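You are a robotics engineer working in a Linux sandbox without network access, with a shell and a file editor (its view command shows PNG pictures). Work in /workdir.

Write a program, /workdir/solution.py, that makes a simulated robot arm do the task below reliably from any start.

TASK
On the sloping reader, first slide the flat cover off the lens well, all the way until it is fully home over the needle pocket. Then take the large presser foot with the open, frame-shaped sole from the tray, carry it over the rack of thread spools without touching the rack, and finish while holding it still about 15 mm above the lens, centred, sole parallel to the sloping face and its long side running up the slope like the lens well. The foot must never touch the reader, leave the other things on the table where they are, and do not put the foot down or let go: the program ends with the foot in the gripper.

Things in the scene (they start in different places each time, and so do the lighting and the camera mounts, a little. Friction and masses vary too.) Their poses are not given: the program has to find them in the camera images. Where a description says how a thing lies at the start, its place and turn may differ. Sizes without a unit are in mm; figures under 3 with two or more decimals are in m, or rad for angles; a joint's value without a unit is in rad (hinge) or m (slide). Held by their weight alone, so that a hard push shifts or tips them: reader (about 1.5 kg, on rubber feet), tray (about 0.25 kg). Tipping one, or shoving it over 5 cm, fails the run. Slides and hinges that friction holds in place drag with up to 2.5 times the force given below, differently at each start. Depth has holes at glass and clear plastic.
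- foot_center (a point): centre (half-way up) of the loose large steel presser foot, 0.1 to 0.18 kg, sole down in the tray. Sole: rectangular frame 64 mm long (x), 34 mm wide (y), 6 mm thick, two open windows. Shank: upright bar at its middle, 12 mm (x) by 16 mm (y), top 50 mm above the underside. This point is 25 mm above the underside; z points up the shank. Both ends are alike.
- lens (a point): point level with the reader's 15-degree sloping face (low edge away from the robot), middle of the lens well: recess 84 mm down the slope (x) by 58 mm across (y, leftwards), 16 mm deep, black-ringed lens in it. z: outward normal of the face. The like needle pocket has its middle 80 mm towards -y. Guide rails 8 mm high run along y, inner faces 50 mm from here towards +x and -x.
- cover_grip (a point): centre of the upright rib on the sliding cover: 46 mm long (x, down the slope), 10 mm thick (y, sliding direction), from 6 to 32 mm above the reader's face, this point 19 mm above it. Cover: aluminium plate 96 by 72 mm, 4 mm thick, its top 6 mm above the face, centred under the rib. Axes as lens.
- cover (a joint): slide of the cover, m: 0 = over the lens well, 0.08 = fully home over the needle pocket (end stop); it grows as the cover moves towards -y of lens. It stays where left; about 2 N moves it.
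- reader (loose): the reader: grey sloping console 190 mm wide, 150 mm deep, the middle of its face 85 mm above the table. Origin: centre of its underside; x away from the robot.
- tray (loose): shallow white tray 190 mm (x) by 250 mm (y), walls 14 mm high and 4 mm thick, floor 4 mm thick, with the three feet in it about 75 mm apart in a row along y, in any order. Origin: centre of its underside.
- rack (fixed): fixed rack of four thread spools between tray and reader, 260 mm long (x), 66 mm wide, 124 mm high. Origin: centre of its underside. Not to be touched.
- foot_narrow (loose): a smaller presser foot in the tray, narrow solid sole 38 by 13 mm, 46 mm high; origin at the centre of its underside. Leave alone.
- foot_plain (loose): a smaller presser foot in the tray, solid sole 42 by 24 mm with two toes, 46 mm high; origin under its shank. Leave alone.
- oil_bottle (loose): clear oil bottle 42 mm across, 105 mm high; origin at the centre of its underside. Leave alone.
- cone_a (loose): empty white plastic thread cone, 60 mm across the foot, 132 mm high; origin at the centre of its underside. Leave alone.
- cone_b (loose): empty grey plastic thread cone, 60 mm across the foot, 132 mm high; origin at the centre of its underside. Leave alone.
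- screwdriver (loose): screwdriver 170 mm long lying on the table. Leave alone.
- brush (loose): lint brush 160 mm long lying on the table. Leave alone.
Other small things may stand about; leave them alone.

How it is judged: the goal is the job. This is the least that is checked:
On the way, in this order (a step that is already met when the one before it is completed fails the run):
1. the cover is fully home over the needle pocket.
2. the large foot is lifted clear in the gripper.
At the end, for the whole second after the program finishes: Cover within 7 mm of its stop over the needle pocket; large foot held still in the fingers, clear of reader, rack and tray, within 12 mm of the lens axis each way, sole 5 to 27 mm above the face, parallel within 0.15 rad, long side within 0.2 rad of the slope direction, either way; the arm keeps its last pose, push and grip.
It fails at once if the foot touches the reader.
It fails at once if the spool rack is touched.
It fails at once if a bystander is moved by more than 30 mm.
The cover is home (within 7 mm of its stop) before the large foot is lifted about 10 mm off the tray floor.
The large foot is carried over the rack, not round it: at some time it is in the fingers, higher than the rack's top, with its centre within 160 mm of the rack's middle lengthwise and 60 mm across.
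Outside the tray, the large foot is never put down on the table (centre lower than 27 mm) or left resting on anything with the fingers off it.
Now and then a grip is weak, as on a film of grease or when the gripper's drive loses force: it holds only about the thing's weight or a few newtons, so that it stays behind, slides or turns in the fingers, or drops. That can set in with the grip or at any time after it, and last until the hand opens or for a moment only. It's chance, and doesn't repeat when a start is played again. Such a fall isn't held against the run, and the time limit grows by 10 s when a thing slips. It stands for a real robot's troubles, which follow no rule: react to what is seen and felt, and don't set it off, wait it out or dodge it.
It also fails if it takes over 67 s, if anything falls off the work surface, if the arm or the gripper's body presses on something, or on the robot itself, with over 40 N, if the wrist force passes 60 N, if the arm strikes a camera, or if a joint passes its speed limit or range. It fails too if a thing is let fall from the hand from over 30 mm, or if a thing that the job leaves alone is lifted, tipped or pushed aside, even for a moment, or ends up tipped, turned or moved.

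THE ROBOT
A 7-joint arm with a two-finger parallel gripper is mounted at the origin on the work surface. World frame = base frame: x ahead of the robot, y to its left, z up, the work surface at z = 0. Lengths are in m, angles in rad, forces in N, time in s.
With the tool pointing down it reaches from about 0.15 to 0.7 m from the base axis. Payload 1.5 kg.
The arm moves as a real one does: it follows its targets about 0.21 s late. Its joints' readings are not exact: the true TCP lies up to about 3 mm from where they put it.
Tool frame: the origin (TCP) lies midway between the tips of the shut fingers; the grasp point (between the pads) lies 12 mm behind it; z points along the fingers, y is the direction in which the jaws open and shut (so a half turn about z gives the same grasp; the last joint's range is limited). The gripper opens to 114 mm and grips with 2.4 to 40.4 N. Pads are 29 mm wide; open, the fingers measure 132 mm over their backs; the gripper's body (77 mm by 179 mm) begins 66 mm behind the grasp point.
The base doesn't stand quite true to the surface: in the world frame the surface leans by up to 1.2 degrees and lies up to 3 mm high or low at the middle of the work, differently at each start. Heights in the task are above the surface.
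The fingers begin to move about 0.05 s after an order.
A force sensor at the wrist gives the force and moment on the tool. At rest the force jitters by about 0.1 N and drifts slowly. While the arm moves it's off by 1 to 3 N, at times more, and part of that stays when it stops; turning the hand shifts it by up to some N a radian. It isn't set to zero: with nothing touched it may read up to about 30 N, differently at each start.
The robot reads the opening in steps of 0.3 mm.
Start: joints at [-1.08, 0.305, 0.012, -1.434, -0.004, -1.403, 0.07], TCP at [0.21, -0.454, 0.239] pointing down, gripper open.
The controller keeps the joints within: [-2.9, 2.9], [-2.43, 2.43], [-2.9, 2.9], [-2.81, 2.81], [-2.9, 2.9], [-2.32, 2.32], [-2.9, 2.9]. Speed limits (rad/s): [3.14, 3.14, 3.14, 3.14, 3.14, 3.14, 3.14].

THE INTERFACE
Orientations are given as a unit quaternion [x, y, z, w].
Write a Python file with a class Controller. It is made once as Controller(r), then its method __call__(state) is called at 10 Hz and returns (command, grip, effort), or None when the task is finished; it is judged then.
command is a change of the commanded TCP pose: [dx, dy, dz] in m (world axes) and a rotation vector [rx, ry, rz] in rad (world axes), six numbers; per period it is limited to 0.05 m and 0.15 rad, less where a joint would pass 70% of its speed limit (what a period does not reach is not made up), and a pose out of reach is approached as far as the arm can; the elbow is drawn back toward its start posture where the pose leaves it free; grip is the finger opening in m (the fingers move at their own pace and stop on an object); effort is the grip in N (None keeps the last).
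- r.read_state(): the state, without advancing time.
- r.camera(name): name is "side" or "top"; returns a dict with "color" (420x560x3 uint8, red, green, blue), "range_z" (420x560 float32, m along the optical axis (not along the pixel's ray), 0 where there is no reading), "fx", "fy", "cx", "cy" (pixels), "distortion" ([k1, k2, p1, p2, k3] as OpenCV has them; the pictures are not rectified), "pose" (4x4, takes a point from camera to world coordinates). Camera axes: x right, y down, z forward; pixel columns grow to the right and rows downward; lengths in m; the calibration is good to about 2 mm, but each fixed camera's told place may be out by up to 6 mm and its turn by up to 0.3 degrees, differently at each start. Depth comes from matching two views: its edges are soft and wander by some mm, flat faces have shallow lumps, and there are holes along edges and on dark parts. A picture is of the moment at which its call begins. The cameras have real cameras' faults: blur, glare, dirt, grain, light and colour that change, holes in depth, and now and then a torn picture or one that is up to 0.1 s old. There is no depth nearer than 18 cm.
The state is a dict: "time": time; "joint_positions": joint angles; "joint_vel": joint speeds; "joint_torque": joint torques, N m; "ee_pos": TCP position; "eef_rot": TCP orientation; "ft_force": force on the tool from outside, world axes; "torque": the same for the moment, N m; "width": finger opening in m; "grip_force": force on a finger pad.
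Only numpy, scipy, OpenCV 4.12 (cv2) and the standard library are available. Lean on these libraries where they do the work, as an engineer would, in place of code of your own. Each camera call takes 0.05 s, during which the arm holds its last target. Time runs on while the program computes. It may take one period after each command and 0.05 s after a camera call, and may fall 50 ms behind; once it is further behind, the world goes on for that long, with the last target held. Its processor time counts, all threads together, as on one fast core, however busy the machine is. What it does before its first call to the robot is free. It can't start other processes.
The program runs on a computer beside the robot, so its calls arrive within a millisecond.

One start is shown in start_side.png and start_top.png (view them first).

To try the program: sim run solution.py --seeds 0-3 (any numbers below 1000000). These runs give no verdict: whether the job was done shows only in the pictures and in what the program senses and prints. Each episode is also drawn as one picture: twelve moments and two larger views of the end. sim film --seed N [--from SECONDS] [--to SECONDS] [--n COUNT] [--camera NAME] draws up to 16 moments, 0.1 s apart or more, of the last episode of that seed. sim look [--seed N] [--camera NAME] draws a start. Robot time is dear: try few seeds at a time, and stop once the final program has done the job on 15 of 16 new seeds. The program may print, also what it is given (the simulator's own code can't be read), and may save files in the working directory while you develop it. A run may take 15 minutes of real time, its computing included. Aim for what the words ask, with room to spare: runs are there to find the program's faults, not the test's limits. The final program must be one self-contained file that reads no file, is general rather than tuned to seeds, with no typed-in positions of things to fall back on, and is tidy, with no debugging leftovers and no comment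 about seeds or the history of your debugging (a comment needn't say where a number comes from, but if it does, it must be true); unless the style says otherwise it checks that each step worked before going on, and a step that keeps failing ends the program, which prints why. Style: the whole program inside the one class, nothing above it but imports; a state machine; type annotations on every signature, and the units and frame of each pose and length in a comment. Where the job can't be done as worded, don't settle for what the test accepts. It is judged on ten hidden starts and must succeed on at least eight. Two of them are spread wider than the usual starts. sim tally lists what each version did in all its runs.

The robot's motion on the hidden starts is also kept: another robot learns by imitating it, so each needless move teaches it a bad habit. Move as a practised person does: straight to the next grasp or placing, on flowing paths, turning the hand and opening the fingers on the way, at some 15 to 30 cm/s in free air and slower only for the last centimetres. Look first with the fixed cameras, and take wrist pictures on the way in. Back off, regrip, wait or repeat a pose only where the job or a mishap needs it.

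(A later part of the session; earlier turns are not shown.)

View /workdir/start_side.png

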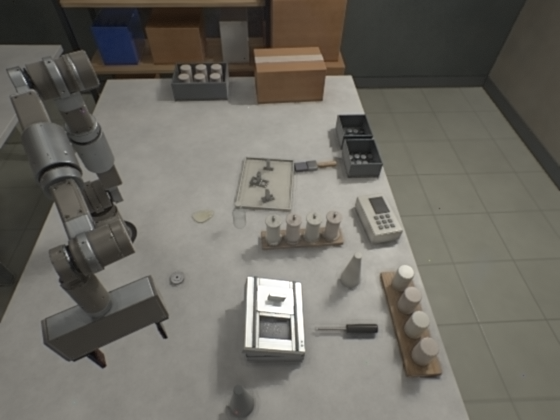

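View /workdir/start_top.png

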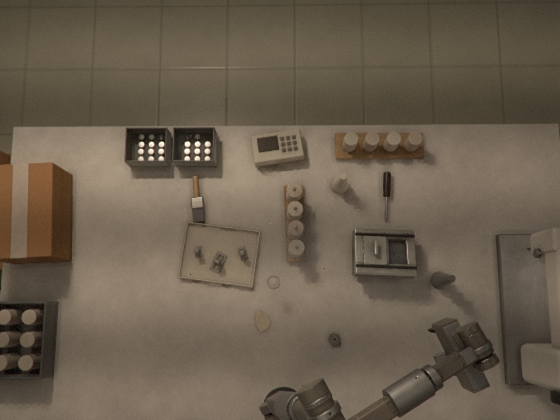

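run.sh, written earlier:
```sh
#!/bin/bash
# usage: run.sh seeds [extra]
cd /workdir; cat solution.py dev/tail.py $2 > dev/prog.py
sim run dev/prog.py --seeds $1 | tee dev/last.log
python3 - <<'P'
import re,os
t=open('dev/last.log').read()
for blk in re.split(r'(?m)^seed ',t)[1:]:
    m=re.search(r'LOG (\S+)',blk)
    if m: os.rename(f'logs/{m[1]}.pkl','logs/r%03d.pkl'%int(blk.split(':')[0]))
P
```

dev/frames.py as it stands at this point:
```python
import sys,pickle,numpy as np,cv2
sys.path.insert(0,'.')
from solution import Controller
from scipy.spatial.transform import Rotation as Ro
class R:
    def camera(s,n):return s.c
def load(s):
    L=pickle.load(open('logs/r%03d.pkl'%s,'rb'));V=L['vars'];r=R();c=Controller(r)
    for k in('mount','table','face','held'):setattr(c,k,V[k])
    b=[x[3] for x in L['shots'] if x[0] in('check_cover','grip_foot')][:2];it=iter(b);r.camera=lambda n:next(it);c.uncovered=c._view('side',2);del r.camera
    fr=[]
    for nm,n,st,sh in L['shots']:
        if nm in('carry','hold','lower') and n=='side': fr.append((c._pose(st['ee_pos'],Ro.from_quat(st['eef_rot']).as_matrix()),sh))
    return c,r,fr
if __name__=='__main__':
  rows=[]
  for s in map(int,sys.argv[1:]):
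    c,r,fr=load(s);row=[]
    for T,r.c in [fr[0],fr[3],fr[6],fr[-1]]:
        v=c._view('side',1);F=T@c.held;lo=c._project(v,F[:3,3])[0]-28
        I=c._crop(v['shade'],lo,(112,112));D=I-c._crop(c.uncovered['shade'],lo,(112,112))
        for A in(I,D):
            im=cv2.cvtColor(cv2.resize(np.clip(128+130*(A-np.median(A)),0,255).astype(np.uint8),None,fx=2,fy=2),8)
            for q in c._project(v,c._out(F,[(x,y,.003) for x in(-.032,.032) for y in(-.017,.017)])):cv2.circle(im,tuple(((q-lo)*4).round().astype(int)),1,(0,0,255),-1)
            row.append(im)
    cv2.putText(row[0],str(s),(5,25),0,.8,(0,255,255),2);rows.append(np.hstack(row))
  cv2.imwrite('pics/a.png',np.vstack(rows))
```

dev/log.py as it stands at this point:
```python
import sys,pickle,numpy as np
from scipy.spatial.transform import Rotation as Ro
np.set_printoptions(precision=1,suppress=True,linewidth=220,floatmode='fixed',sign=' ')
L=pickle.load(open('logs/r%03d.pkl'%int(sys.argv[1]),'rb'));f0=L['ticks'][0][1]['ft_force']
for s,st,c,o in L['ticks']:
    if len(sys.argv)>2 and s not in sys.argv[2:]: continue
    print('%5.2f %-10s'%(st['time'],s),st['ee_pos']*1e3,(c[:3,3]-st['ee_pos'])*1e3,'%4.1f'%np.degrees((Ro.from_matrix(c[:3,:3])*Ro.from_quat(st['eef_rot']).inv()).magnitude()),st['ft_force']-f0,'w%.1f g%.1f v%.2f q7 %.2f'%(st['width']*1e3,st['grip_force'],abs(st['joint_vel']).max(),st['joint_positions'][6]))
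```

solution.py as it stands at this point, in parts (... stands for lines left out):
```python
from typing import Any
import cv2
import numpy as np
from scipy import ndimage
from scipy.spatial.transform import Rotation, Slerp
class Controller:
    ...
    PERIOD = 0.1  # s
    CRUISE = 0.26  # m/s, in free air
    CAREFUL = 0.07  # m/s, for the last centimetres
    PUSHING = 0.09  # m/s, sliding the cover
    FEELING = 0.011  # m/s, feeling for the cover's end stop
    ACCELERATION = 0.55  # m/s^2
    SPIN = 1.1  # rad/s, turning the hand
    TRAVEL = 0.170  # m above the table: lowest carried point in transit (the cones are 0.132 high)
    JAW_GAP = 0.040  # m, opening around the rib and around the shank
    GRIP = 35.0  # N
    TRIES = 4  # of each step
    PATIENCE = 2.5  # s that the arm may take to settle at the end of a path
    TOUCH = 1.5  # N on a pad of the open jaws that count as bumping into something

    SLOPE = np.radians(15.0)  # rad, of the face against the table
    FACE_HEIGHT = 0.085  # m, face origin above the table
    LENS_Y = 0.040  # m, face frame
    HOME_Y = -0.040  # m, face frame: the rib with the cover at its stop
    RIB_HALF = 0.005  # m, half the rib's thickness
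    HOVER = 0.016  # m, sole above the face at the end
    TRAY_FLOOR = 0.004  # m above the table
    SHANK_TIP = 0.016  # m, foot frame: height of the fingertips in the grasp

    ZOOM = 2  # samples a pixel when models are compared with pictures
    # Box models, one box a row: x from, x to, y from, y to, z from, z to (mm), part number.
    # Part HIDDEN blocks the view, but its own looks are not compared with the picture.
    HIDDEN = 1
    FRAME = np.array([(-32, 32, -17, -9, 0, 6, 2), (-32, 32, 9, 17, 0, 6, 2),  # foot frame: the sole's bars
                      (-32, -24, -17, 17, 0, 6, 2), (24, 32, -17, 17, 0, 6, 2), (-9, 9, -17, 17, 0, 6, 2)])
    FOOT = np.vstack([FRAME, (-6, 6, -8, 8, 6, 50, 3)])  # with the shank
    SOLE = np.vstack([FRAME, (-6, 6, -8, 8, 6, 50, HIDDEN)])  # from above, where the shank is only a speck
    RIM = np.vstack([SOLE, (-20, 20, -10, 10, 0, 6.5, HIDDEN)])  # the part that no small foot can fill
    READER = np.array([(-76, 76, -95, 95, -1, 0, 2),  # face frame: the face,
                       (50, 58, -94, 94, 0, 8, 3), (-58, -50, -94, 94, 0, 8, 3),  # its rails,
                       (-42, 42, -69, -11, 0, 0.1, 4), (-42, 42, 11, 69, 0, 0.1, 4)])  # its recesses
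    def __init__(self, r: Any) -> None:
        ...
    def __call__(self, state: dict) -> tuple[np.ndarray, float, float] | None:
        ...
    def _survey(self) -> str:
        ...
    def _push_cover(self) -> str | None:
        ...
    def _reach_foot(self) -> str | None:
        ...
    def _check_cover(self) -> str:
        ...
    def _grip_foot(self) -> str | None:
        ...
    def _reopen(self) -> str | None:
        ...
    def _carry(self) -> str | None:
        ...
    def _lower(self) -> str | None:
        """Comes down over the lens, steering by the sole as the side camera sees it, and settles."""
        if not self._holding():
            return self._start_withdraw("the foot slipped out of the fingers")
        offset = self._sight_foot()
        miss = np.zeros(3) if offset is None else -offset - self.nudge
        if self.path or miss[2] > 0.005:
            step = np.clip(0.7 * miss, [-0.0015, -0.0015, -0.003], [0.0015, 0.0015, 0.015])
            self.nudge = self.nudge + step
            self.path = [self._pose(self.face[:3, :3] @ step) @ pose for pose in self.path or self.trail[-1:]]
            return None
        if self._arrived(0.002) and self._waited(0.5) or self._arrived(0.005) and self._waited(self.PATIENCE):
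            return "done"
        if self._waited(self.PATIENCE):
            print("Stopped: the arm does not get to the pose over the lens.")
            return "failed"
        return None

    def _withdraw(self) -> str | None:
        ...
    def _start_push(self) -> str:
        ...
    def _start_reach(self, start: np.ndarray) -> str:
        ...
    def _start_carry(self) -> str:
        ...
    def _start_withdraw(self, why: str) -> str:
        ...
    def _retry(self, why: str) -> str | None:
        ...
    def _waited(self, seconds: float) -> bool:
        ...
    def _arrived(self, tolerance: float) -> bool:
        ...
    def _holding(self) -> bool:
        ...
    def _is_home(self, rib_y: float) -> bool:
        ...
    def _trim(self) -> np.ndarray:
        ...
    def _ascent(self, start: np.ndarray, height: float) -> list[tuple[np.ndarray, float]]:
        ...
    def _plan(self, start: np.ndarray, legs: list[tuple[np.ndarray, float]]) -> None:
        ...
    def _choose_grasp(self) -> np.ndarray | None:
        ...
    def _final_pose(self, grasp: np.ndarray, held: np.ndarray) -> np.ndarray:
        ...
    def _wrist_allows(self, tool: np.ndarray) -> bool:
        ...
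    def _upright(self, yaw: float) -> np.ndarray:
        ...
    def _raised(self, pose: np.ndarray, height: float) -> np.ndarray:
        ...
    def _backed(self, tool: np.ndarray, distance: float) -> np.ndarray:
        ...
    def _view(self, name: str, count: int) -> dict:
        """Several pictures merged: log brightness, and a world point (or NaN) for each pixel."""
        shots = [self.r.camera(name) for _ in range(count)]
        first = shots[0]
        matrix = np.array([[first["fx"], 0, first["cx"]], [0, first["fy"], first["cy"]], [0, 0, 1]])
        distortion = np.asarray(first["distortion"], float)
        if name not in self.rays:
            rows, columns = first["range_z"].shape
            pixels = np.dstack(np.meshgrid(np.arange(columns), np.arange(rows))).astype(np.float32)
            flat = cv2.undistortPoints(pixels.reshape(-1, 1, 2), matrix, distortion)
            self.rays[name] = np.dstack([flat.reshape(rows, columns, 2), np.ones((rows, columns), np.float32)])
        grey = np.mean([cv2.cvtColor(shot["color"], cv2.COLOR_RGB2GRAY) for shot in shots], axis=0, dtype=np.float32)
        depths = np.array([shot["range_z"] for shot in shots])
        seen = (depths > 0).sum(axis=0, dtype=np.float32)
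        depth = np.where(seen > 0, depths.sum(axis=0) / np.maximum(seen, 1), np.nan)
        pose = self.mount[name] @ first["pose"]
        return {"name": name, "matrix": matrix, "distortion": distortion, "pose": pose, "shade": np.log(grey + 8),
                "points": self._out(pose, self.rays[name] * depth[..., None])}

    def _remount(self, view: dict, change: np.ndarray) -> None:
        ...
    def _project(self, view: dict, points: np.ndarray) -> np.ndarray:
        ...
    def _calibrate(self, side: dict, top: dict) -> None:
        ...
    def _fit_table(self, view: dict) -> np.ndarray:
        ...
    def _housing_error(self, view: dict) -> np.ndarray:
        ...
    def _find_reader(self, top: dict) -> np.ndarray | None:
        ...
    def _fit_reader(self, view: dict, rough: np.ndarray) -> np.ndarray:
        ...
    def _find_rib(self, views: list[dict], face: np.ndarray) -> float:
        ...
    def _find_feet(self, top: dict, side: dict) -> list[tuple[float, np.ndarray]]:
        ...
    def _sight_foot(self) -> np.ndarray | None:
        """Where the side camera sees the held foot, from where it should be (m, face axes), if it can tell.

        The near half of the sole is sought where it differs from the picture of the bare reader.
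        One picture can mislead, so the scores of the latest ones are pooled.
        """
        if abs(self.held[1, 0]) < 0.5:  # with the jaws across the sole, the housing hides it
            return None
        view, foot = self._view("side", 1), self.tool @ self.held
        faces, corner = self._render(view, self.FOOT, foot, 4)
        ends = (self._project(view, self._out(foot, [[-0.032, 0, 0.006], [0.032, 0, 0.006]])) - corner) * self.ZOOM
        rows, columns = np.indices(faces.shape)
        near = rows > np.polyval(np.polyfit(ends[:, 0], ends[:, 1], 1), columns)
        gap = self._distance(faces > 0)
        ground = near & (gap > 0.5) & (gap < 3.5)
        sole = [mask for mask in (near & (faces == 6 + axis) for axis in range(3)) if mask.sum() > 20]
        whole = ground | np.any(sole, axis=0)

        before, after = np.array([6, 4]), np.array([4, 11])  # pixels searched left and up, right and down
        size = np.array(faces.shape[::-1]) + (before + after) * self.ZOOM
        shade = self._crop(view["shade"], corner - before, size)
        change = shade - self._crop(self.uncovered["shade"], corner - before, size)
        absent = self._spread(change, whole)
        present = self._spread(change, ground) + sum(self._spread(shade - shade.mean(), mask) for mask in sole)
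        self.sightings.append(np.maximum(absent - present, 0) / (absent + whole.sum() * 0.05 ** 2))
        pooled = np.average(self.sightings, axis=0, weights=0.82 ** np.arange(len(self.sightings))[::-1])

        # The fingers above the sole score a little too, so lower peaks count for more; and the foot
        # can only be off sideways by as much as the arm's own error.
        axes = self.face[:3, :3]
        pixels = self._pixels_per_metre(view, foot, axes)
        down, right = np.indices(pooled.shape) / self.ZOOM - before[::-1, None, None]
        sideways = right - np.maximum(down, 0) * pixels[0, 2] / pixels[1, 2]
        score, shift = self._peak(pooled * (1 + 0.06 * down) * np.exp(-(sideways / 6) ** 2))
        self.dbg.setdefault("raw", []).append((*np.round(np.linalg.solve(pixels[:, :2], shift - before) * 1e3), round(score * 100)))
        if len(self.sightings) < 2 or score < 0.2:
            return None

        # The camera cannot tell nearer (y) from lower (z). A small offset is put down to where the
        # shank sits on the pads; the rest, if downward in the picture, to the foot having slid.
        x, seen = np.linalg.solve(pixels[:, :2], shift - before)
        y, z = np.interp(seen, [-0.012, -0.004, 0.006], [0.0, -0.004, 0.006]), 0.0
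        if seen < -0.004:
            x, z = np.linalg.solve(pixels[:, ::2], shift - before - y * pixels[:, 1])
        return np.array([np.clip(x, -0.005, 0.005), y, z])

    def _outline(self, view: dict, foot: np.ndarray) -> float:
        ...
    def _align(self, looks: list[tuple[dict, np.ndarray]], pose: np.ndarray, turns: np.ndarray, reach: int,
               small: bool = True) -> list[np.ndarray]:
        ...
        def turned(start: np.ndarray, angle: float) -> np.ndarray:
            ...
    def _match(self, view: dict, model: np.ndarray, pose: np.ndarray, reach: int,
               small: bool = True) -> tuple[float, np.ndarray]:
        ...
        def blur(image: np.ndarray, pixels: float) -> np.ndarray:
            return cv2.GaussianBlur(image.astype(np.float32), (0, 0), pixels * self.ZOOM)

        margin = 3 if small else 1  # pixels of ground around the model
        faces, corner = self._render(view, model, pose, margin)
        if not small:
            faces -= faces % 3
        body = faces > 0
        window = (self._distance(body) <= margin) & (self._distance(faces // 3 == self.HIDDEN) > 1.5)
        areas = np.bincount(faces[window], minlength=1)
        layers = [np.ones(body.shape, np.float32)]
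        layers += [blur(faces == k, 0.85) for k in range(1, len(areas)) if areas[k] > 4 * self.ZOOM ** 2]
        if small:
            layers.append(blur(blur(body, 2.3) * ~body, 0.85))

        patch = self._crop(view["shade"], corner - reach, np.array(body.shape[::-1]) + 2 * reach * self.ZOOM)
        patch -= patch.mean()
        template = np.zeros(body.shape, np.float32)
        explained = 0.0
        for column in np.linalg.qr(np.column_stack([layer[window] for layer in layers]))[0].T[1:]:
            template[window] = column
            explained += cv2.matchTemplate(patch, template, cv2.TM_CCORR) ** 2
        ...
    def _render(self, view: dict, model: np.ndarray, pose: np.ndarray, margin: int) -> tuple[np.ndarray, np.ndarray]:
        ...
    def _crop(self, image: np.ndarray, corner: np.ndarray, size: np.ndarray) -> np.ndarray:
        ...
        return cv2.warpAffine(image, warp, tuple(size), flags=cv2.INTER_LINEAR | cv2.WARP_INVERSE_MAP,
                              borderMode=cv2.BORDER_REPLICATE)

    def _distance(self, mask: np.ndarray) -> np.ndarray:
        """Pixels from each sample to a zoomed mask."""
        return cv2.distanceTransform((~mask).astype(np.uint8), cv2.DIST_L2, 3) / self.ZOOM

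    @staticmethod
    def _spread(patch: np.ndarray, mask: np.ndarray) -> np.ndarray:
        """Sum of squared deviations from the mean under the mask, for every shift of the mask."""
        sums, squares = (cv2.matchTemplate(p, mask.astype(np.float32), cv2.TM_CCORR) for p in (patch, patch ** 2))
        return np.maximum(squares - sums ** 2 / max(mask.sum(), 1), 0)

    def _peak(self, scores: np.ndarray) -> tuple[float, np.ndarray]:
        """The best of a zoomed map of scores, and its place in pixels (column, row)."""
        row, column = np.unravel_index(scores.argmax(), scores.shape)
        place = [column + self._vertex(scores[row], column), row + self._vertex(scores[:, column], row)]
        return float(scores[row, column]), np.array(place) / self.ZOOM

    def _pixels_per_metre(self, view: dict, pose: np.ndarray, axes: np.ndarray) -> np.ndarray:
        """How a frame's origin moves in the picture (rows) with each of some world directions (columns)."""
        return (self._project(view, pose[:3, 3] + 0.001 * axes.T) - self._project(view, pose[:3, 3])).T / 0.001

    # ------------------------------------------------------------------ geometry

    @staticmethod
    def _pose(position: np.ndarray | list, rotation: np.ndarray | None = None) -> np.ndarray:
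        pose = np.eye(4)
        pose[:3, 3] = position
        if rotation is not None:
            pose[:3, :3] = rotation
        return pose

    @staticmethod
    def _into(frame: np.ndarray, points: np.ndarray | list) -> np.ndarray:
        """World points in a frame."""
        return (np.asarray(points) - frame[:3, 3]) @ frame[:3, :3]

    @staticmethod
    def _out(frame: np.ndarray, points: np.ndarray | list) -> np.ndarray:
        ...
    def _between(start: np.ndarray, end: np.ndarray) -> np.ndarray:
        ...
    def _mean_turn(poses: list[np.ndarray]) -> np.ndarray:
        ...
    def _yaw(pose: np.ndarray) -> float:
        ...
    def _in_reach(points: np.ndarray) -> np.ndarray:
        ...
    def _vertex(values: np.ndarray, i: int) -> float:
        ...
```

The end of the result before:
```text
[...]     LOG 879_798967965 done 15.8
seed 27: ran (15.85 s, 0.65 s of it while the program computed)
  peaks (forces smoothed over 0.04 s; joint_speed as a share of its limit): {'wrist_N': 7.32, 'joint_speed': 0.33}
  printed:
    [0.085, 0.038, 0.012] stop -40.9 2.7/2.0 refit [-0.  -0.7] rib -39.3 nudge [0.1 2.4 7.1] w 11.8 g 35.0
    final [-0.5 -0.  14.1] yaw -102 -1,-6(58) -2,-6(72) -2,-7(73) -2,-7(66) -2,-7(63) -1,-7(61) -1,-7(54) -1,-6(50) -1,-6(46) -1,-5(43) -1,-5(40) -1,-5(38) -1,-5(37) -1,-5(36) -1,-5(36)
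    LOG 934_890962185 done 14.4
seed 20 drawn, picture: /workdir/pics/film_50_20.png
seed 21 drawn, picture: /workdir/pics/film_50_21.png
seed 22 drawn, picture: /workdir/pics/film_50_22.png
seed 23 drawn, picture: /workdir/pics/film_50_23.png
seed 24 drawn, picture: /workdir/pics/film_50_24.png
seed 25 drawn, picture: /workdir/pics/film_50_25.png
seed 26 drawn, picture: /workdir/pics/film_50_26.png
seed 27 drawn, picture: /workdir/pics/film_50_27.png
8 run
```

```bash
cd /workdir; python3 - <<'E'
s=open('dev/frames.py').read()
s=s.replace("[fr[0],fr[3],fr[6],fr[-1]]","[fr[0],fr[3],fr[6],fr[9]]").replace("fr.append((c._pose(st['ee_pos'],Ro.from_quat(st['eef_rot']).as_matrix()),sh))","fr.append((c._pose(st['ee_pos'],Ro.from_quat(st['eef_rot']).as_matrix()),dict(sh,range_z=sh['range_z'].astype(np.float32))))")
s=s.replace("if x[0] in('check_cover','grip_foot')][:2]","if x[0] in('check_cover','grip_foot')][:2]")
open('dev/frames.py','w').write(s)
E
python3 dev/frames.py 7 21 22 24 25 27; python3 dev/log.py 22 lower done | cut -c1-100
```

View /workdir/pics/a.png

```text
12.06 lower      [ 564.4 -221.9  173.4] [ -4.6  -9.5 -25.1]  0.9 [-0.0 -0.7 -0.6] w11.8 g35.0 v0.15 
12.16 lower      [ 564.2 -228.4  165.2] [ -6.2  -3.1 -23.5]  0.8 [ 1.2  0.1 -0.3] w11.8 g35.0 v0.15 
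12.31 lower      [ 561.3 -230.1  152.9] [ -4.4  -2.9 -18.1]  0.4 [-0.3  0.2 -1.0] w11.8 g35.0 v0.18 
12.46 lower      [ 558.9 -230.4  144.0] [ -4.6  -3.2 -15.7]  0.2 [-0.9  0.5 -0.4] w11.8 g35.0 v0.14 
12.61 lower      [ 557.1 -231.7  136.7] [ -4.3  -1.8 -15.2]  0.2 [-0.2  0.4 -0.9] w11.8 g35.0 v0.13 
12.76 lower      [ 554.7 -232.8  129.3] [ -2.3  -0.5 -14.7]  0.1 [-0.6  0.6 -0.6] w11.8 g35.0 v0.13 
12.91 lower      [ 552.7 -233.3  122.2] [  0.1   0.1 -10.5]  0.1 [-0.7  0.6 -0.7] w11.8 g35.0 v0.12 
13.06 lower      [ 551.9 -233.3  116.4] [ 0.8  0.1 -4.7]  0.1 [-0.6  0.6 -1.2] w11.8 g35.0 v0.09 q7 
13.21 lower      [ 551.8 -233.3  112.1] [ 0.9  0.0 -0.4]  0.2 [-0.4  0.4 -0.9] w11.8 g35.0 v0.04 q7 
13.36 lower      [ 551.8 -233.3  110.3] [ 0.9  0.0  1.4]  0.1 [-0.5  0.7 -0.8] w11.8 g35.0 v0.01 q7 
13.51 lower      [ 551.8 -233.3  109.8] [ 0.9  0.1  1.9]  0.1 [-0.3  0.5 -0.8] w11.8 g35.0 v0.01 q7 
13.66 lower      [ 551.7 -233.3  109.5] [ 1.0  0.0  2.2]  0.1 [-0.4  0.5 -0.6] w11.8 g35.0 v0.01 q7 
13.81 lower      [ 551.8 -233.3  109.4] [ 0.9  0.1  2.3]  0.1 [-0.4  0.7 -0.5] w11.8 g35.0 v0.01 q7 
13.96 lower      [ 552.0 -233.3  109.3] [ 0.7  0.1  2.4]  0.1 [-0.4  0.6 -0.5] w11.8 g35.0 v0.01 q7 
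14.11 lower      [ 552.1 -233.3  109.2] [ 0.6  0.1  2.5]  0.1 [-0.3  0.5 -0.6] w11.8 g35.0 v0.01 q7 
14.26 lower      [ 551.8 -233.2  109.2] [ 0.9 -0.1  2.5]  0.1 [-0.6  0.6 -0.6] w11.8 g35.0 v0.01 q7 
14.41 lower      [ 551.7 -233.1  109.3] [ 1.0 -0.2  2.4]  0.1 [-0.4  0.4 -0.7] w11.8 g35.0 v0.01 q7 
14.56 lower      [ 551.5 -233.0  109.3] [ 1.2 -0.2  2.4]  0.1 [-0.5  0.4 -0.6] w11.8 g35.0 v0.01 q7 
14.71 lower      [ 551.4 -233.0  109.3] [ 1.3 -0.3  2.4]  0.1 [-0.4  0.5 -0.6] w11.8 g35.0 v0.01 q7 
14.86 lower      [ 551.4 -233.0  109.4] [ 1.3 -0.3  2.3]  0.1 [-0.5  0.3 -0.6] w11.8 g35.0 v0.01 q7 
15.01 lower      [ 552.0 -233.1  109.8] [ 0.7 -0.1  1.9]  0.1 [-0.4  0.7 -0.8] w11.8 g35.0 v0.01 q7 
15.16 done       [ 552.3 -233.2  110.1] [ 0.4 -0.0  1.6]  0.0 [-0.3  0.6 -0.7] w11.8 g35.0 v0.01 q7
```

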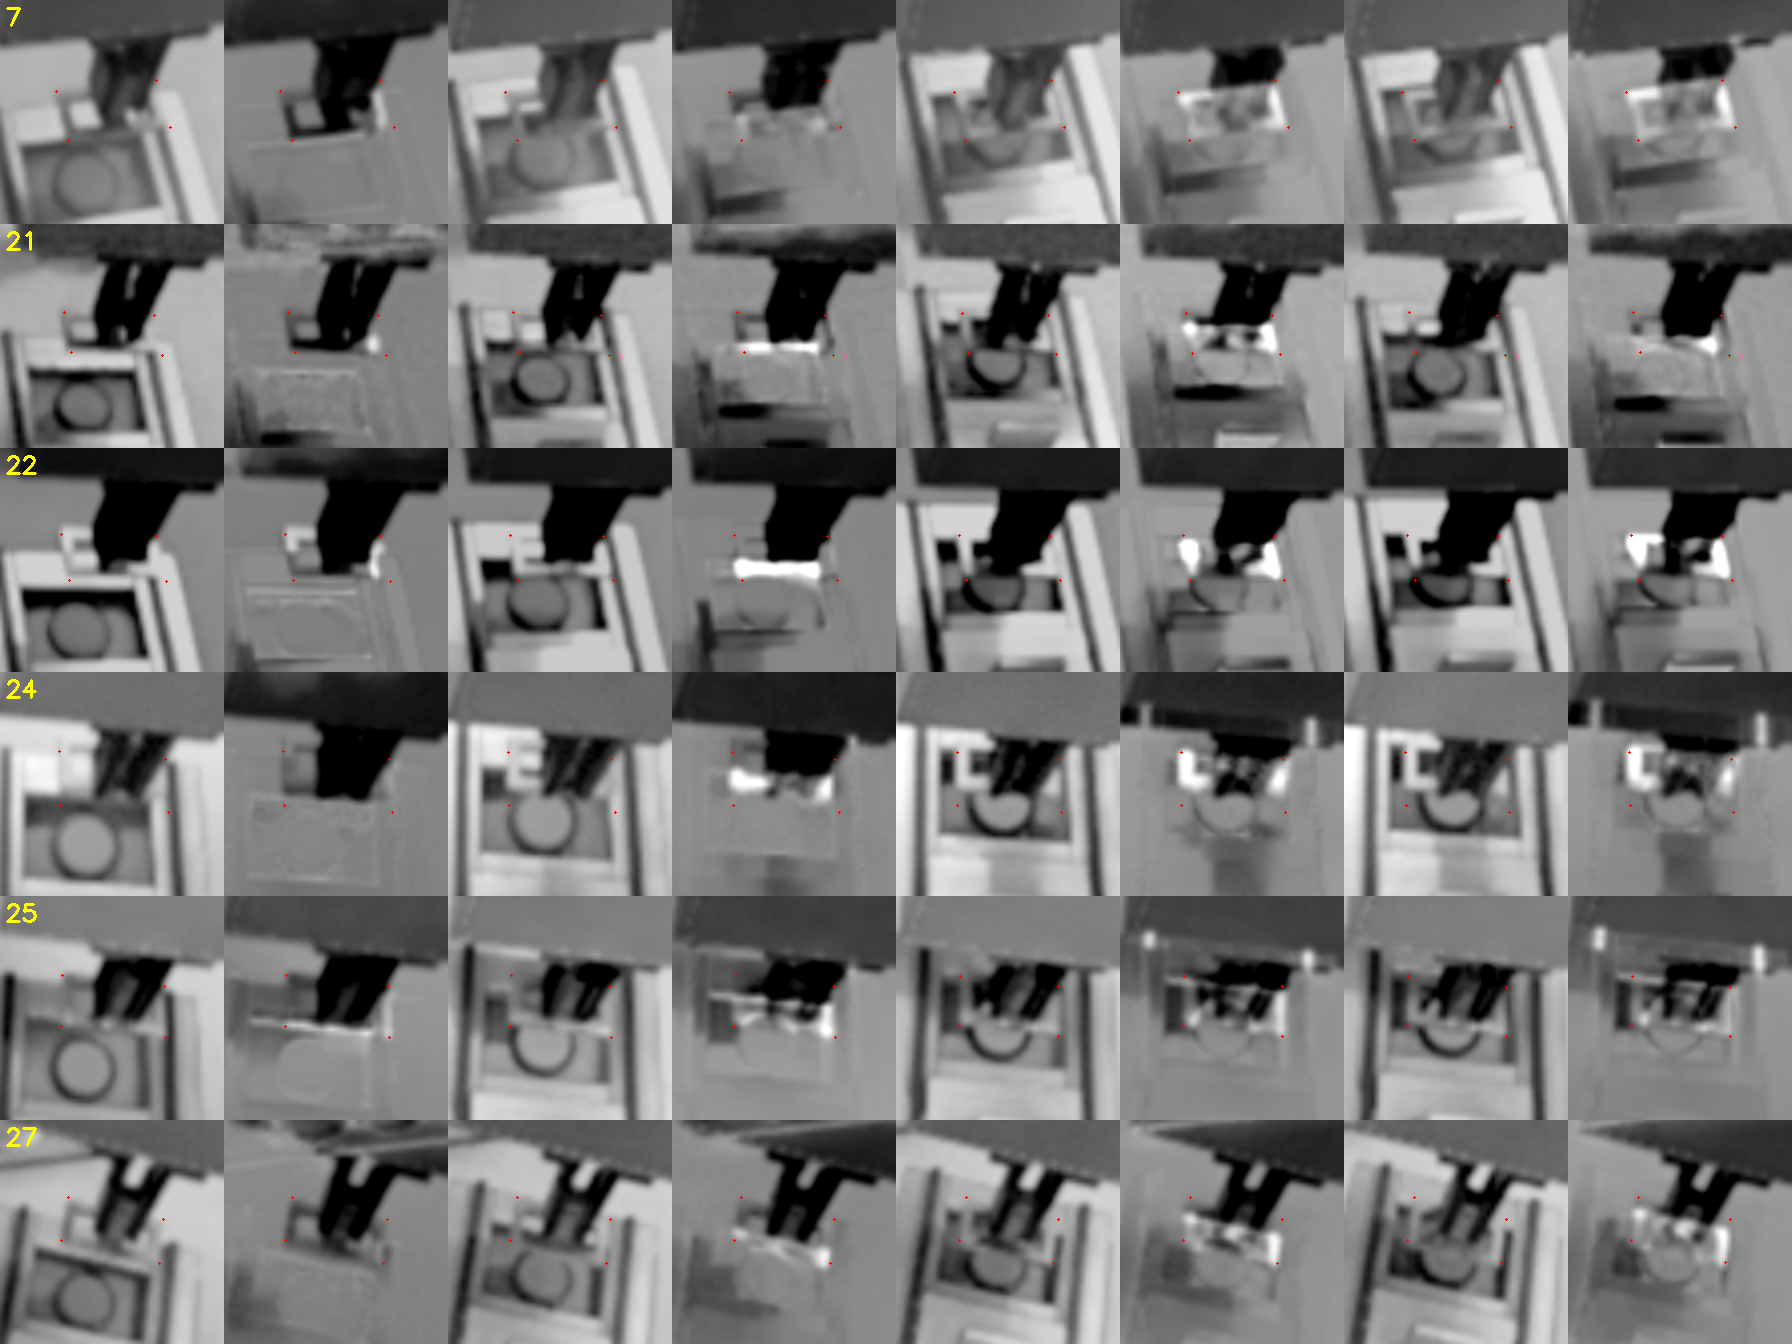

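```bash
cd /workdir; python3 - <<'E'
s=open('solution.py').read()
def rep(a,b):
    global s
    assert s.count(a)==1,(a,s.count(a));s=s.replace(a,b)
rep('''"shade": np.log(grey + 8),
                "points"''','''"shade": np.log(grey + 8),
                "depth": depth, "points"''')
rep('''        self.sightings.append(np.maximum(absent - present, 0) / (absent + whole.sum() * 0.05 ** 2))
''','''        likeness = np.maximum(absent - present, 0) / (absent + whole.sum() * 0.05 ** 2)

        # The hand's shadow can look like the sole, but it does not change the depth.
        solid = ~(view["depth"] > self.uncovered["depth"] - 0.008) & np.isfinite(self.uncovered["depth"])
        known = np.isfinite(self.uncovered["depth"]) | np.isfinite(view["depth"])
        bars = np.any(sole, axis=0).astype(np.float32)
        filled, judged = (cv2.matchTemplate(self._crop(mask.astype(np.float32), corner - before, size), bars, cv2.TM_CCORR)
                          for mask in (solid | (known & np.isnan(self.uncovered["depth"])), known))
        self.sightings.append(likeness * np.clip((filled / (judged + 1) - 0.2) / 0.4, 0, 1))
''')
open('solution.py','w').write(s)
E
cat > dev/t16.py <<'E'
import sys; sys.path.insert(0,'dev')
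from frames import *
np.set_printoptions(linewidth=250,formatter={'float':lambda x:'%5.1f'%x})
out=[]
for s in map(int,sys.argv[1:]):
    c,r,fr=load(s);L=pickle.load(open('logs/r%03d.pkl'%s,'rb'));V=L['vars'];c.dbg={}
    for c.tool,r.c in fr[:14]: c._sight_foot()
    raw=np.array(c.dbg['raw'])
    def view(sh):
        it=iter([dict(x[3],range_z=x[3]['range_z'].astype(np.float32)) for x in sh]);r.camera=lambda n:next(it);v=c._view(sh[0][1],len(sh));del r.camera;return v
    sv=[x for x in L['shots'] if x[0]=='survey'];side=view(sv[:3]);top=view(sv[3:7])
    ft,fs=c._align([(top,c.SOLE),(side,c.FOOT)],V['foot'],np.radians([-10,0,10]),4)
    g=[x for x in L['shots'] if x[0] in('check_cover','grip_foot')][:2];st=g[0][2];c.tool=c._pose(st['ee_pos'],Ro.from_quat(st['eef_rot']).as_matrix());e=c._housing_error(view(g))
    tk=[t for t in L['ticks'] if t[0]=='carry'][0][1];Tg=c._pose(tk['ee_pos'],Ro.from_quat(tk['eef_rot']).as_matrix())
    sg=np.sign(fr[-1][0][1,0]);ax=Tg[:3,0]*sg
    base=((Tg@V['held'])[:3,3])
    row=[np.median(raw[2:8,1]),(fs[:3,3]-base)@ax*1e3,-e@ax*1e3,(ft[:3,3]-base)@ax*1e3,-e[2]*1e3]
    print('%2d yaw %4.0f'%(s,np.degrees(c._yaw(V['foot']))),np.array(row),' '.join('%d,%d(%d)'%tuple(x) for x in raw))
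    if s!=7: out.append(row)
A=np.array(out);print('std resid',A[:,0].std(),'mean',A.mean(0))
for cols in([1],[2],[3],[1,2],[1,2,4],[1,2,3,4]):
    X=np.c_[A[:,cols],np.ones(len(A))];k=np.linalg.lstsq(X,A[:,0],rcond=None)[0];print(cols,np.round(k,2).tolist(),(A[:,0]-X@k).std().round(2))
E
python3 dev/t16.py 1 2 3 4 5 6 7 8 9 11 12 13 14 15 20 21 22 23 24 25 26 27
```

```text
 1 yaw  -13 [  1.5  -2.3   6.4   1.2  -1.2] -2,0(40) -2,-1(38) -3,-1(33) -3,0(27) -4,1(26) -4,2(27) -4,2(29) -4,2(31) -4,3(33) -4,3(34) -3,3(34) -3,3(34) -3,3(35)
 2 yaw  -11 [ -4.0  -3.2   2.3  -0.6  -0.8] -1,-6(44) -1,-5(52) -1,-5(60) -2,-4(58) -2,-4(59) -2,-4(60) -2,-4(59) -2,-3(58) -2,-3(54) -2,-3(52) -2,-2(50) -2,-2(49) -2,-2(47)
 3 yaw    3 [  6.0  -1.0   5.2   3.2   2.3] -9,5(8) -3,4(20) -3,5(22) -4,7(23) -4,6(28) -3,6(34) -2,6(39) -1,6(40) -1,5(43) -1,5(45) -1,6(47) -1,6(48) -1,6(49)
 4 yaw  -86 [  0.0  -3.0   0.0   1.7  -0.0] -3,-2(79) -3,-1(67) -3,-1(60) -2,-1(63) -2,0(63) -2,0(62) -3,0(61) -3,0(61) -3,0(59) -3,0(59) -3,0(58) -3,0(58) -3,0(58)
 5 yaw  -14 [ -2.0  -4.5   3.8   0.4  -3.7] -2,0(37) -1,-1(42) -3,-2(39) -3,-1(35) -3,-2(45) -3,-2(52) -3,-2(59) -3,-2(60) -3,-2(59) -3,-1(59) -4,-1(58) -4,-1(58) -4,-1(57) -4,0(57)
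 6 yaw  -12 [  4.0   1.0   4.8   0.5   1.9] -2,1(50) -2,4(28) -2,4(42) -2,4(46) -2,4(48) -2,4(50) -3,4(48) -3,4(47) -3,4(48) -3,4(48) -3,4(49) -3,4(49)
 7 yaw   38 [  2.0  -0.5  -1.5  -1.2   1.3] -3,-3(68) -1,-1(40) 0,5(33) 0,11(22) 0,11(16) -5,-4(17) -2,-1(19) -1,-1(25) -1,-1(29) -1,-1(32) -1,-1(34) -1,-1(34) -1,-1(28) -1,1(24)
 8 yaw  -25 [  1.0  -0.1   4.3   0.1   1.0] 0,1(44) -2,1(48) -1,1(47) -1,1(40) -1,0(37) -1,1(35) -2,1(36) -2,0(39) -2,0(42) -2,0(44) -2,1(47) -2,0(48) -2,0(49) -2,0(48)
 9 yaw  -59 [  1.5  -7.4   2.4   1.0  -2.3] -2,3(39) -2,3(36) -1,3(37) -3,2(30) -4,1(31) -4,1(34) -4,1(35) -4,2(37) -4,2(38) -4,2(39) -4,3(39) -4,3(39) -4,3(39)
11 yaw   11 [ -4.0  -4.1   0.6  -0.9   1.2] -1,-4(50) -3,-5(57) -3,-5(60) -3,-5(60) -3,-4(59) -3,-4(59) -3,-3(58) -3,-3(59) -3,-3(59) -3,-3(61) -3,-3(62) -3,-3(62)
12 yaw  -20 [ -3.0  -1.2   4.0   0.0   0.1] 1,6(23) 0,5(28) -1,4(38) -3,-3(42) -4,-3(42) -4,-3(42) -4,-3(41) -4,-2(41) -3,-2(40) -3,-2(39) -3,-2(38) -3,-2(37) -4,-2(37) -4,-1(36)
13 yaw   -6 [ -3.0  -3.3   4.3   0.3   1.6] -4,0(27) -2,0(33) -4,-1(36) -5,-2(42) -5,-3(40) -6,-4(39) -6,-3(37) -6,-3(34) -6,-2(32) -6,-2(32) -6,-2(32) -6,-2(31) -6,-2(30) -6,-2(28)
14 yaw  -19 [  5.0  -2.7   5.9   0.1  -0.5] -2,2(35) -2,2(38) -2,3(36) -2,4(27) -2,4(23) 0,6(23) 1,6(23) 1,6(23) 2,7(22) 2,7(21) 2,7(19) 2,7(19) 3,7(19) 3,7(20)
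15 yaw   -3 [ -5.0  -2.0   3.4  -0.2   2.4] -2,-6(60) -2,-6(45) -1,-6(36) -1,-5(32) -1,-5(28) -1,-5(26) -2,-5(23) -2,-5(21) -2,-4(18) -2,-4(16) -2,-4(14) -2,-4(13) -2,-3(13) -2,-3(12)
20 yaw  -12 [ -2.0 -18.1   1.3  -0.2   0.9] 0,-6(47) 0,0(46) -1,-1(45) 0,-1(38) 0,-2(37) 0,-2(37) 0,-2(38) 0,-2(38) 0,-2(38) 0,-2(38) 0,-2(38) 0,-1(37) 0,-1(37) 0,-1(38)
21 yaw   -1 [  0.0  -0.2   4.9  -0.1  -0.3] -4,0(43) -2,-1(52) -1,0(47) -1,-1(46) -1,-1(33) -5,0(35) -4,0(30) -4,0(26) -4,1(26) -4,1(20) -4,1(24) -3,0(30) -3,0(31) -3,0(33)
22 yaw   12 [  1.0  -3.2  -1.1   0.3  -0.8] -3,-2(28) -1,2(21) 0,2(21) 0,2(33) -3,1(30) -3,1(36) -3,1(36) -3,1(35) -3,1(34) -3,1(33) -3,1(32) -3,2(31) -2,2(31) -2,2(31)
23 yaw  -21 [  5.0  -6.9   4.1   0.1  -0.8] -3,3(47) -3,3(48) -4,3(39) -4,5(28) -3,5(23) -3,5(19) -2,5(20) -3,5(20) -3,4(20) -3,4(20)
24 yaw   15 [  8.5   6.5   2.6   0.0   2.0] 3,5(30) 2,9(22) 2,10(17) -2,10(15) -2,9(17) -1,8(20) -1,7(21) -1,7(21) 0,8(22) 0,7(23) 0,8(23) 0,8(24) 0,8(24) 0,8(24)
25 yaw  -16 [ -1.0  -0.6   1.0  -0.0  -1.4] 0,-1(44) 0,-1(38) -1,-1(31) -1,-2(32) 0,-1(33) 0,-1(32) 0,-1(30) 0,0(26) 0,0(24) -1,0(21) 5,6(20) 5,6(20) 5,7(20) 5,7(20)
26 yaw  -18 [ -3.0  -2.8  -0.7   0.1  -1.9] 0,-1(47) -2,-2(44) -2,-3(51) -2,-3(52) -2,-4(46) -1,-4(40) -2,-3(35) -2,-3(33) -3,-1(31) -2,-1(29) -3,0(28) -3,0(28) -3,0(27) -3,0(26)
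27 yaw   18 [ -7.0  -6.4   2.5  -0.1  -0.1] -1,-6(58) -2,-6(72) -2,-7(73) -2,-7(66) -2,-7(63) -1,-7(61) -1,-7(54) -1,-6(50) -1,-6(46) -1,-5(43) -1,-5(40) -1,-5(38) -1,-5(37) -1,-5(36)
std resid 3.9202653896928434 mean [ -0.0  -3.1   3.0   0.3  -0.0]
[1] [0.33, 1.01] 3.64
[2] [0.67, -1.99] 3.67
[3] [2.11, -0.71] 3.48
[1, 2] [0.27, 0.53, -0.75] 3.47
[1, 2, 4] [0.27, 0.52, 0.1, -0.74] 3.47
[1, 2, 3, 4] [0.25, 0.35, 1.73, 0.07, -0.85] 3.16
```

```bash
cd /workdir; python3 - <<'E'
s=open('solution.py').read()
def cut(a,b,new):
    global s
    i=s.index(a);j=s.index(b,i);s=s[:i]+new+s[j:]
def rep(a,b):
    global s
    assert s.count(a)==1,(a,s.count(a));s=s.replace(a,b)
cut("        solid = ~(","        self.sightings.append(likeness",'''        known = np.isfinite(view["depth"]) | np.isfinite(self.uncovered["depth"])
        solid = known & ~(abs(view["depth"] - self.uncovered["depth"]) < 0.008)
        filled, judged = (self._sums(self._crop(mask.astype(np.float32), corner - before, size), bars) for mask in (solid, known))
''')
rep("        whole = ground | np.any(sole, axis=0)\n","        bars = np.any(sole, axis=0)\n        whole = ground | bars\n")
cut("    @staticmethod\n    def _spread","    def _peak",'''    @staticmethod
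    def _sums(patch: np.ndarray, weights: np.ndarray) -> np.ndarray:
        """Weighted sum of the patch, for every shift of the weights."""
        return cv2.matchTemplate(patch, weights.astype(np.float32), cv2.TM_CCORR)

    def _spread(self, patch: np.ndarray, mask: np.ndarray) -> np.ndarray:
        """Sum of squared deviations from the mean under the mask, for every shift of the mask."""
        return np.maximum(self._sums(patch ** 2, mask) - self._sums(patch, mask) ** 2 / max(mask.sum(), 1), 0)

''')
rep("explained += cv2.matchTemplate(patch, template, cv2.TM_CCORR) ** 2","explained += self._sums(patch, template) ** 2")
rep("[-0.012, -0.004, 0.006], [0.0, -0.004, 0.006]), 0.0\n        if seen < -0.004:","[-0.014, -0.005, 0.007], [-0.001, -0.005, 0.007]), 0.0\n        if seen < -0.005:")
rep("HOVER = 0.016  # m, sole above the face at the end","HOVER = 0.017  # m, sole above the face as commanded; the arm settles about 0.002 lower")
rep("if self.path or miss[2] > 0.005:","if self.path or (abs(miss[2]) > 0.005 and len(self.sightings) < 60):")
rep("if self._arrived(0.002) and self._waited(0.5) or self._arrived(0.005) and self._waited(self.PATIENCE):","if self._arrived(0.004) and self._waited(0.55):")
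open('solution.py','w').write(s)
E
python3 dev/t16.py 7 21 24 | head -3 | cut -c1-220; python3 - <<'E'
import pickle,glob,numpy as np
for f in sorted(glob.glob('logs/r*.pkl')):
    L=pickle.load(open(f,'rb'));t=[x[1] for x in L['ticks'] if x[0] in('carry','lower','hold')]
    g=np.array([x['grip_force'] for x in t]);w=np.array([x['width'] for x in t])*1e3
    print(f[5:9],'g %.1f-%.1f w %.1f-%.1f q7 %.2f'%(g.min(),g.max(),w.min(),w.max(),max(abs(x[1]['joint_positions'][6]) for x in L['ticks'])),end=' | ')
E
dev/run.sh 28-35
```

```text
 7 yaw   38 [  2.0  -0.5  -1.5  -1.2   1.3] -3,-3(68) -1,-1(40) 0,5(33) 0,11(22) 0,11(16) -5,-4(17) -2,-1(19) -1,-1(25) -1,-1(29) -1,-1(32) -1,-1(34) -1,-1(34) -1,-1(28) -1,1(24)
21 yaw   -1 [  0.0  -0.2   4.9  -0.1  -0.3] -4,0(43) -2,-1(52) -1,0(47) -1,-1(46) -1,-1(33) -5,0(35) -4,0(30) -4,0(26) -4,1(26) -4,1(20) -4,1(24) -3,0(30) -3,0(31) -3,0(33)
24 yaw   15 [  8.5   6.5   2.6   0.0   2.0] 3,5(30) 2,9(22) 2,10(17) -2,10(15) -2,9(17) -1,8(20) -1,7(21) -1,7(21) 0,8(22) 0,7(23) 0,8(23) 0,8(24) 0,8(24) 0,8(24)
r000 g 35.0-35.0 w 11.8-11.8 q7 1.88 | r001 g 35.0-35.0 w 11.8-11.8 q7 2.21 | r002 g 35.0-35.0 w 11.8-11.8 q7 1.73 | r003 g 35.0-35.0 w 11.8-11.8 q7 2.01 | r004 g 35.0-35.0 w 11.8-11.8 q7 1.66 | r005 g 35.0-35.0 w 11.5-11.5 q7 1.60 | r006 g 35.0-35.0 w 11.8-11.8 q7 1.93 | r007 g 0.0-35.0 w 11.2-13.5 q7 1.30 | r008 g 35.0-35.0 w 11.8-11.8 q7 1.93 | r009 g 35.0-35.0 w 12.5-12.5 q7 1.81 | r011 g 35.0-35.0 w 11.8-11.8 q7 1.97 | r012 g 34.7-34.7 w 11.8-11.8 q7 1.52 | r013 g 35.0-35.0 w 11.8-11.8 q7 1.95 | r014 g 35.0-35.0 w 11.8-11.8 q7 1.81 | r015 g 35.0-35.0 w 11.8-11.8 q7 1.73 | r016 g 0.0-35.0 w 11.2-13.5 q7 2.35 | r017 g 0.0-35.0 w 11.2-13.5 q7 1.23 | r018 g 0.0-35.0 w 11.2-15.5 q7 2.49 | r019 g 0.0-35.0 w 11.2-13.5 q7 2.61 | r020 g 35.0-35.0 w 11.8-11.8 q7 2.30 | r021 g 35.0-35.0 w 11.8-11.8 q7 2.16 | r022 g 35.0-35.0 w 11.8-11.8 q7 1.85 | r023 g 35.0-35.0 w 11.8-11.8 q7 2.46 | r024 g 35.0-35.1 w 11.8-11.8 q7 1.66 | r025 g 35.0-35.0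 w 11.8-11.8 q7 2.53 | r026 g 35.0-35.0 w 11.8-11.8 q7 2.59 | r027 g 35.0-35.0 w 11.8-11.8 q7 2.01 | seed 28: ran (16.27 s, 0.72 s of it while the program computed)
  peaks (forces smoothed over 0.04 s; joint_speed as a share of its limit): {'wrist_N': 8.51, 'joint_speed': 0.31}
  printed:
    [0.083, 0.044, 0.014, 0.014] stop -37.8 2.9/1.9 refit [ 0.2 -1.9] rib -37.3 nudge [0.4 2.5 0. ] w 11.8 g 35.0
    final [-0.8  0.8 14.5] yaw -106 0,0(28) 0,1(27) 0,-1(35) 0,-2(43) 0,-3(45) 0,-3(45) 0,-2(44) 0,-2(41) -1,-2(40) -1,-2(38)
    LOG 12593_755673522 done 14.8
seed 29: ran (30.34 s, 1.59 s of it while the program computed)
  peaks (forces smoothed over 0.04 s; joint_speed as a share of its limit): {'wrist_N': 10.03, 'joint_speed': 0.36}
  printed:
    Trying again: a finger bumped into something on its way to the shank.
    Trying again: the foot slipped out of the fingers.
    KeyError('refit')
    LOG 12592_444236636 done 28.9
seed 30: ran (15.12 s, 0.57 s of it while the program computed)
  peaks (forces smoothed over 0.04 s; joint_speed as a share of its limit): {'wrist_N': 7.43, 'joint_speed': 0.3}
  printed:
    [0.087, 0.028, 0.02] stop -42.2 2.5/2.0 refit [0.1 0. ] rib -40.5 nudge [0.6 3.8 6.4] w 11.8 g 35.0
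    final [-0.8  0.2 13.4] yaw -90 -3,-8(69) -3,-8(69) -2,-8(69) -2,-7(67) -2,-8(63) -2,-8(56) -2,-8(50) -2,-8(47) -3,-8(44) -3,-8(45)
    LOG 12595_251768065 done 13.7
seed 31: ran (15.59 s, 0.54 s of it while the program computed)
  peaks (forces smoothed over 0.04 s; joint_speed as a share of its limit): {'wrist_N': 7.72, 'joint_speed': 0.23}
  printed:
    [0.062, 0.013, 0.005] stop -41.7 2.5/2.0 refit [-0.1  0.3] rib -40.6 nudge [ 0.9 -0.3  0. ] w 11.8 g 35.0
    final [-1.6  0.  14.5] yaw 95 1,0(39) 2,0(40) 1,1(37) -1,0(33) -1,1(32) -1,0(32) -1,0(32) -1,0(33) -2,0(35) -2,0(35)
    LOG 12594_93075294 done 14.1
seed 32: ran (15.16 s, 0.61 s of it while the program computed)
  peaks (forces smoothed over 0.04 s; joint_speed as a share of its limit): {'wrist_N': 7.12, 'joint_speed': 0.34}
  printed:
    [0.074, 0.006, 0.006] stop -40.7 2.5/1.7 refit [ 0.  -0.5] rib -39.7 nudge [2.1 3.3 0. ] w 11.8 g 35.0
    final [-0.2  0.  14.7] yaw -97 0,-3(44) -1,-3(45) -1,-3(41) -2,-3(39) -2,-3(43) -2,-3(42) -2,-4(40) -3,-3(38) -3,-3(36) -3,-2(35)
    LOG 16813_798615842 done 13.7
seed 33: ran (15.03 s, 0.58 s of it while the program computed)
  peaks (forces smoothed over 0.04 s; joint_speed as a share of its limit): {'wrist_N': 7.28, 'joint_speed': 0.25}
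  printed:
    [0.089, 0.022, 0.006] stop -40.9 2.3/1.3 refit [-0.2  0.9] rib -40.3 nudge [1.8 2.8 0. ] w 11.8 g 35.0
    final [-0.6  0.  15.1] yaw 80 0,-3(57) 0,-4(59) -1,-3(52) -2,-4(46) -2,-3(42) -2,-3(38) -2,-2(35) -2,-2(33) -2,-2(30) -2,-1(28)
    LOG 16817_511499443 done 13.6
seed 34: ran (14.79 s, 0.54 s of it while the program computed)
  peaks (forces smoothed over 0.04 s; joint_speed as a share of its limit): {'wrist_N': 9.02, 'joint_speed': 0.34}
  printed:
    [0.119, 0.032, 0.022] stop -38.8 3.2/2.4 refit [ 0.1 -1.4] rib -38.3 nudge [3.8 4.6 2.7] w 11.8 g 35.0
    final [-0.9 -0.1 14.7] yaw -92 -5,-6(48) -4,-4(42) -4,-5(38) -4,-6(38) -4,-6(39) -5,-6(38) -5,-6(38) -5,-6(37) -5,-6(35) -5,-5(34)
    LOG 16820_592529166 done 13.3
seed 35: ran (15.68 s, 0.53 s of it while the program computed)
  peaks (forces smoothed over 0.04 s; joint_speed as a share of its limit): {'wrist_N': 9.06, 'joint_speed': 0.2}
  printed:
    [0.119, 0.032, 0.009] stop -40.8 3.2/2.5 refit [0.  0.2] rib -38.6 nudge [3.4 4.6 1.8] w 11.8 g 35.0
    final [ 1.1  0.1 13.4] yaw -80 -1,-4(58) -2,-5(59) -3,-5(52) -4,-5(48) -4,-5(48) -4,-6(51) -4,-6(50) -4,-6(50) -3,-6(49) -3,-6(49)
    LOG 21266_80404363 done 14.2
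seed 28 drawn, picture: /workdir/pics/film_58_28.png
seed 29 drawn, picture: /workdir/pics/film_58_29.png
seed 30 drawn, picture: /workdir/pics/film_58_30.png
seed 31 drawn, picture: /workdir/pics/film_58_31.png
seed 32 drawn, picture: /workdir/pics/film_58_32.png
seed 33 drawn, picture: /workdir/pics/film_58_33.png
seed 34 drawn, picture: /workdir/pics/film_58_34.png
seed 35 drawn, picture: /workdir/pics/film_58_35.png
8 run
```

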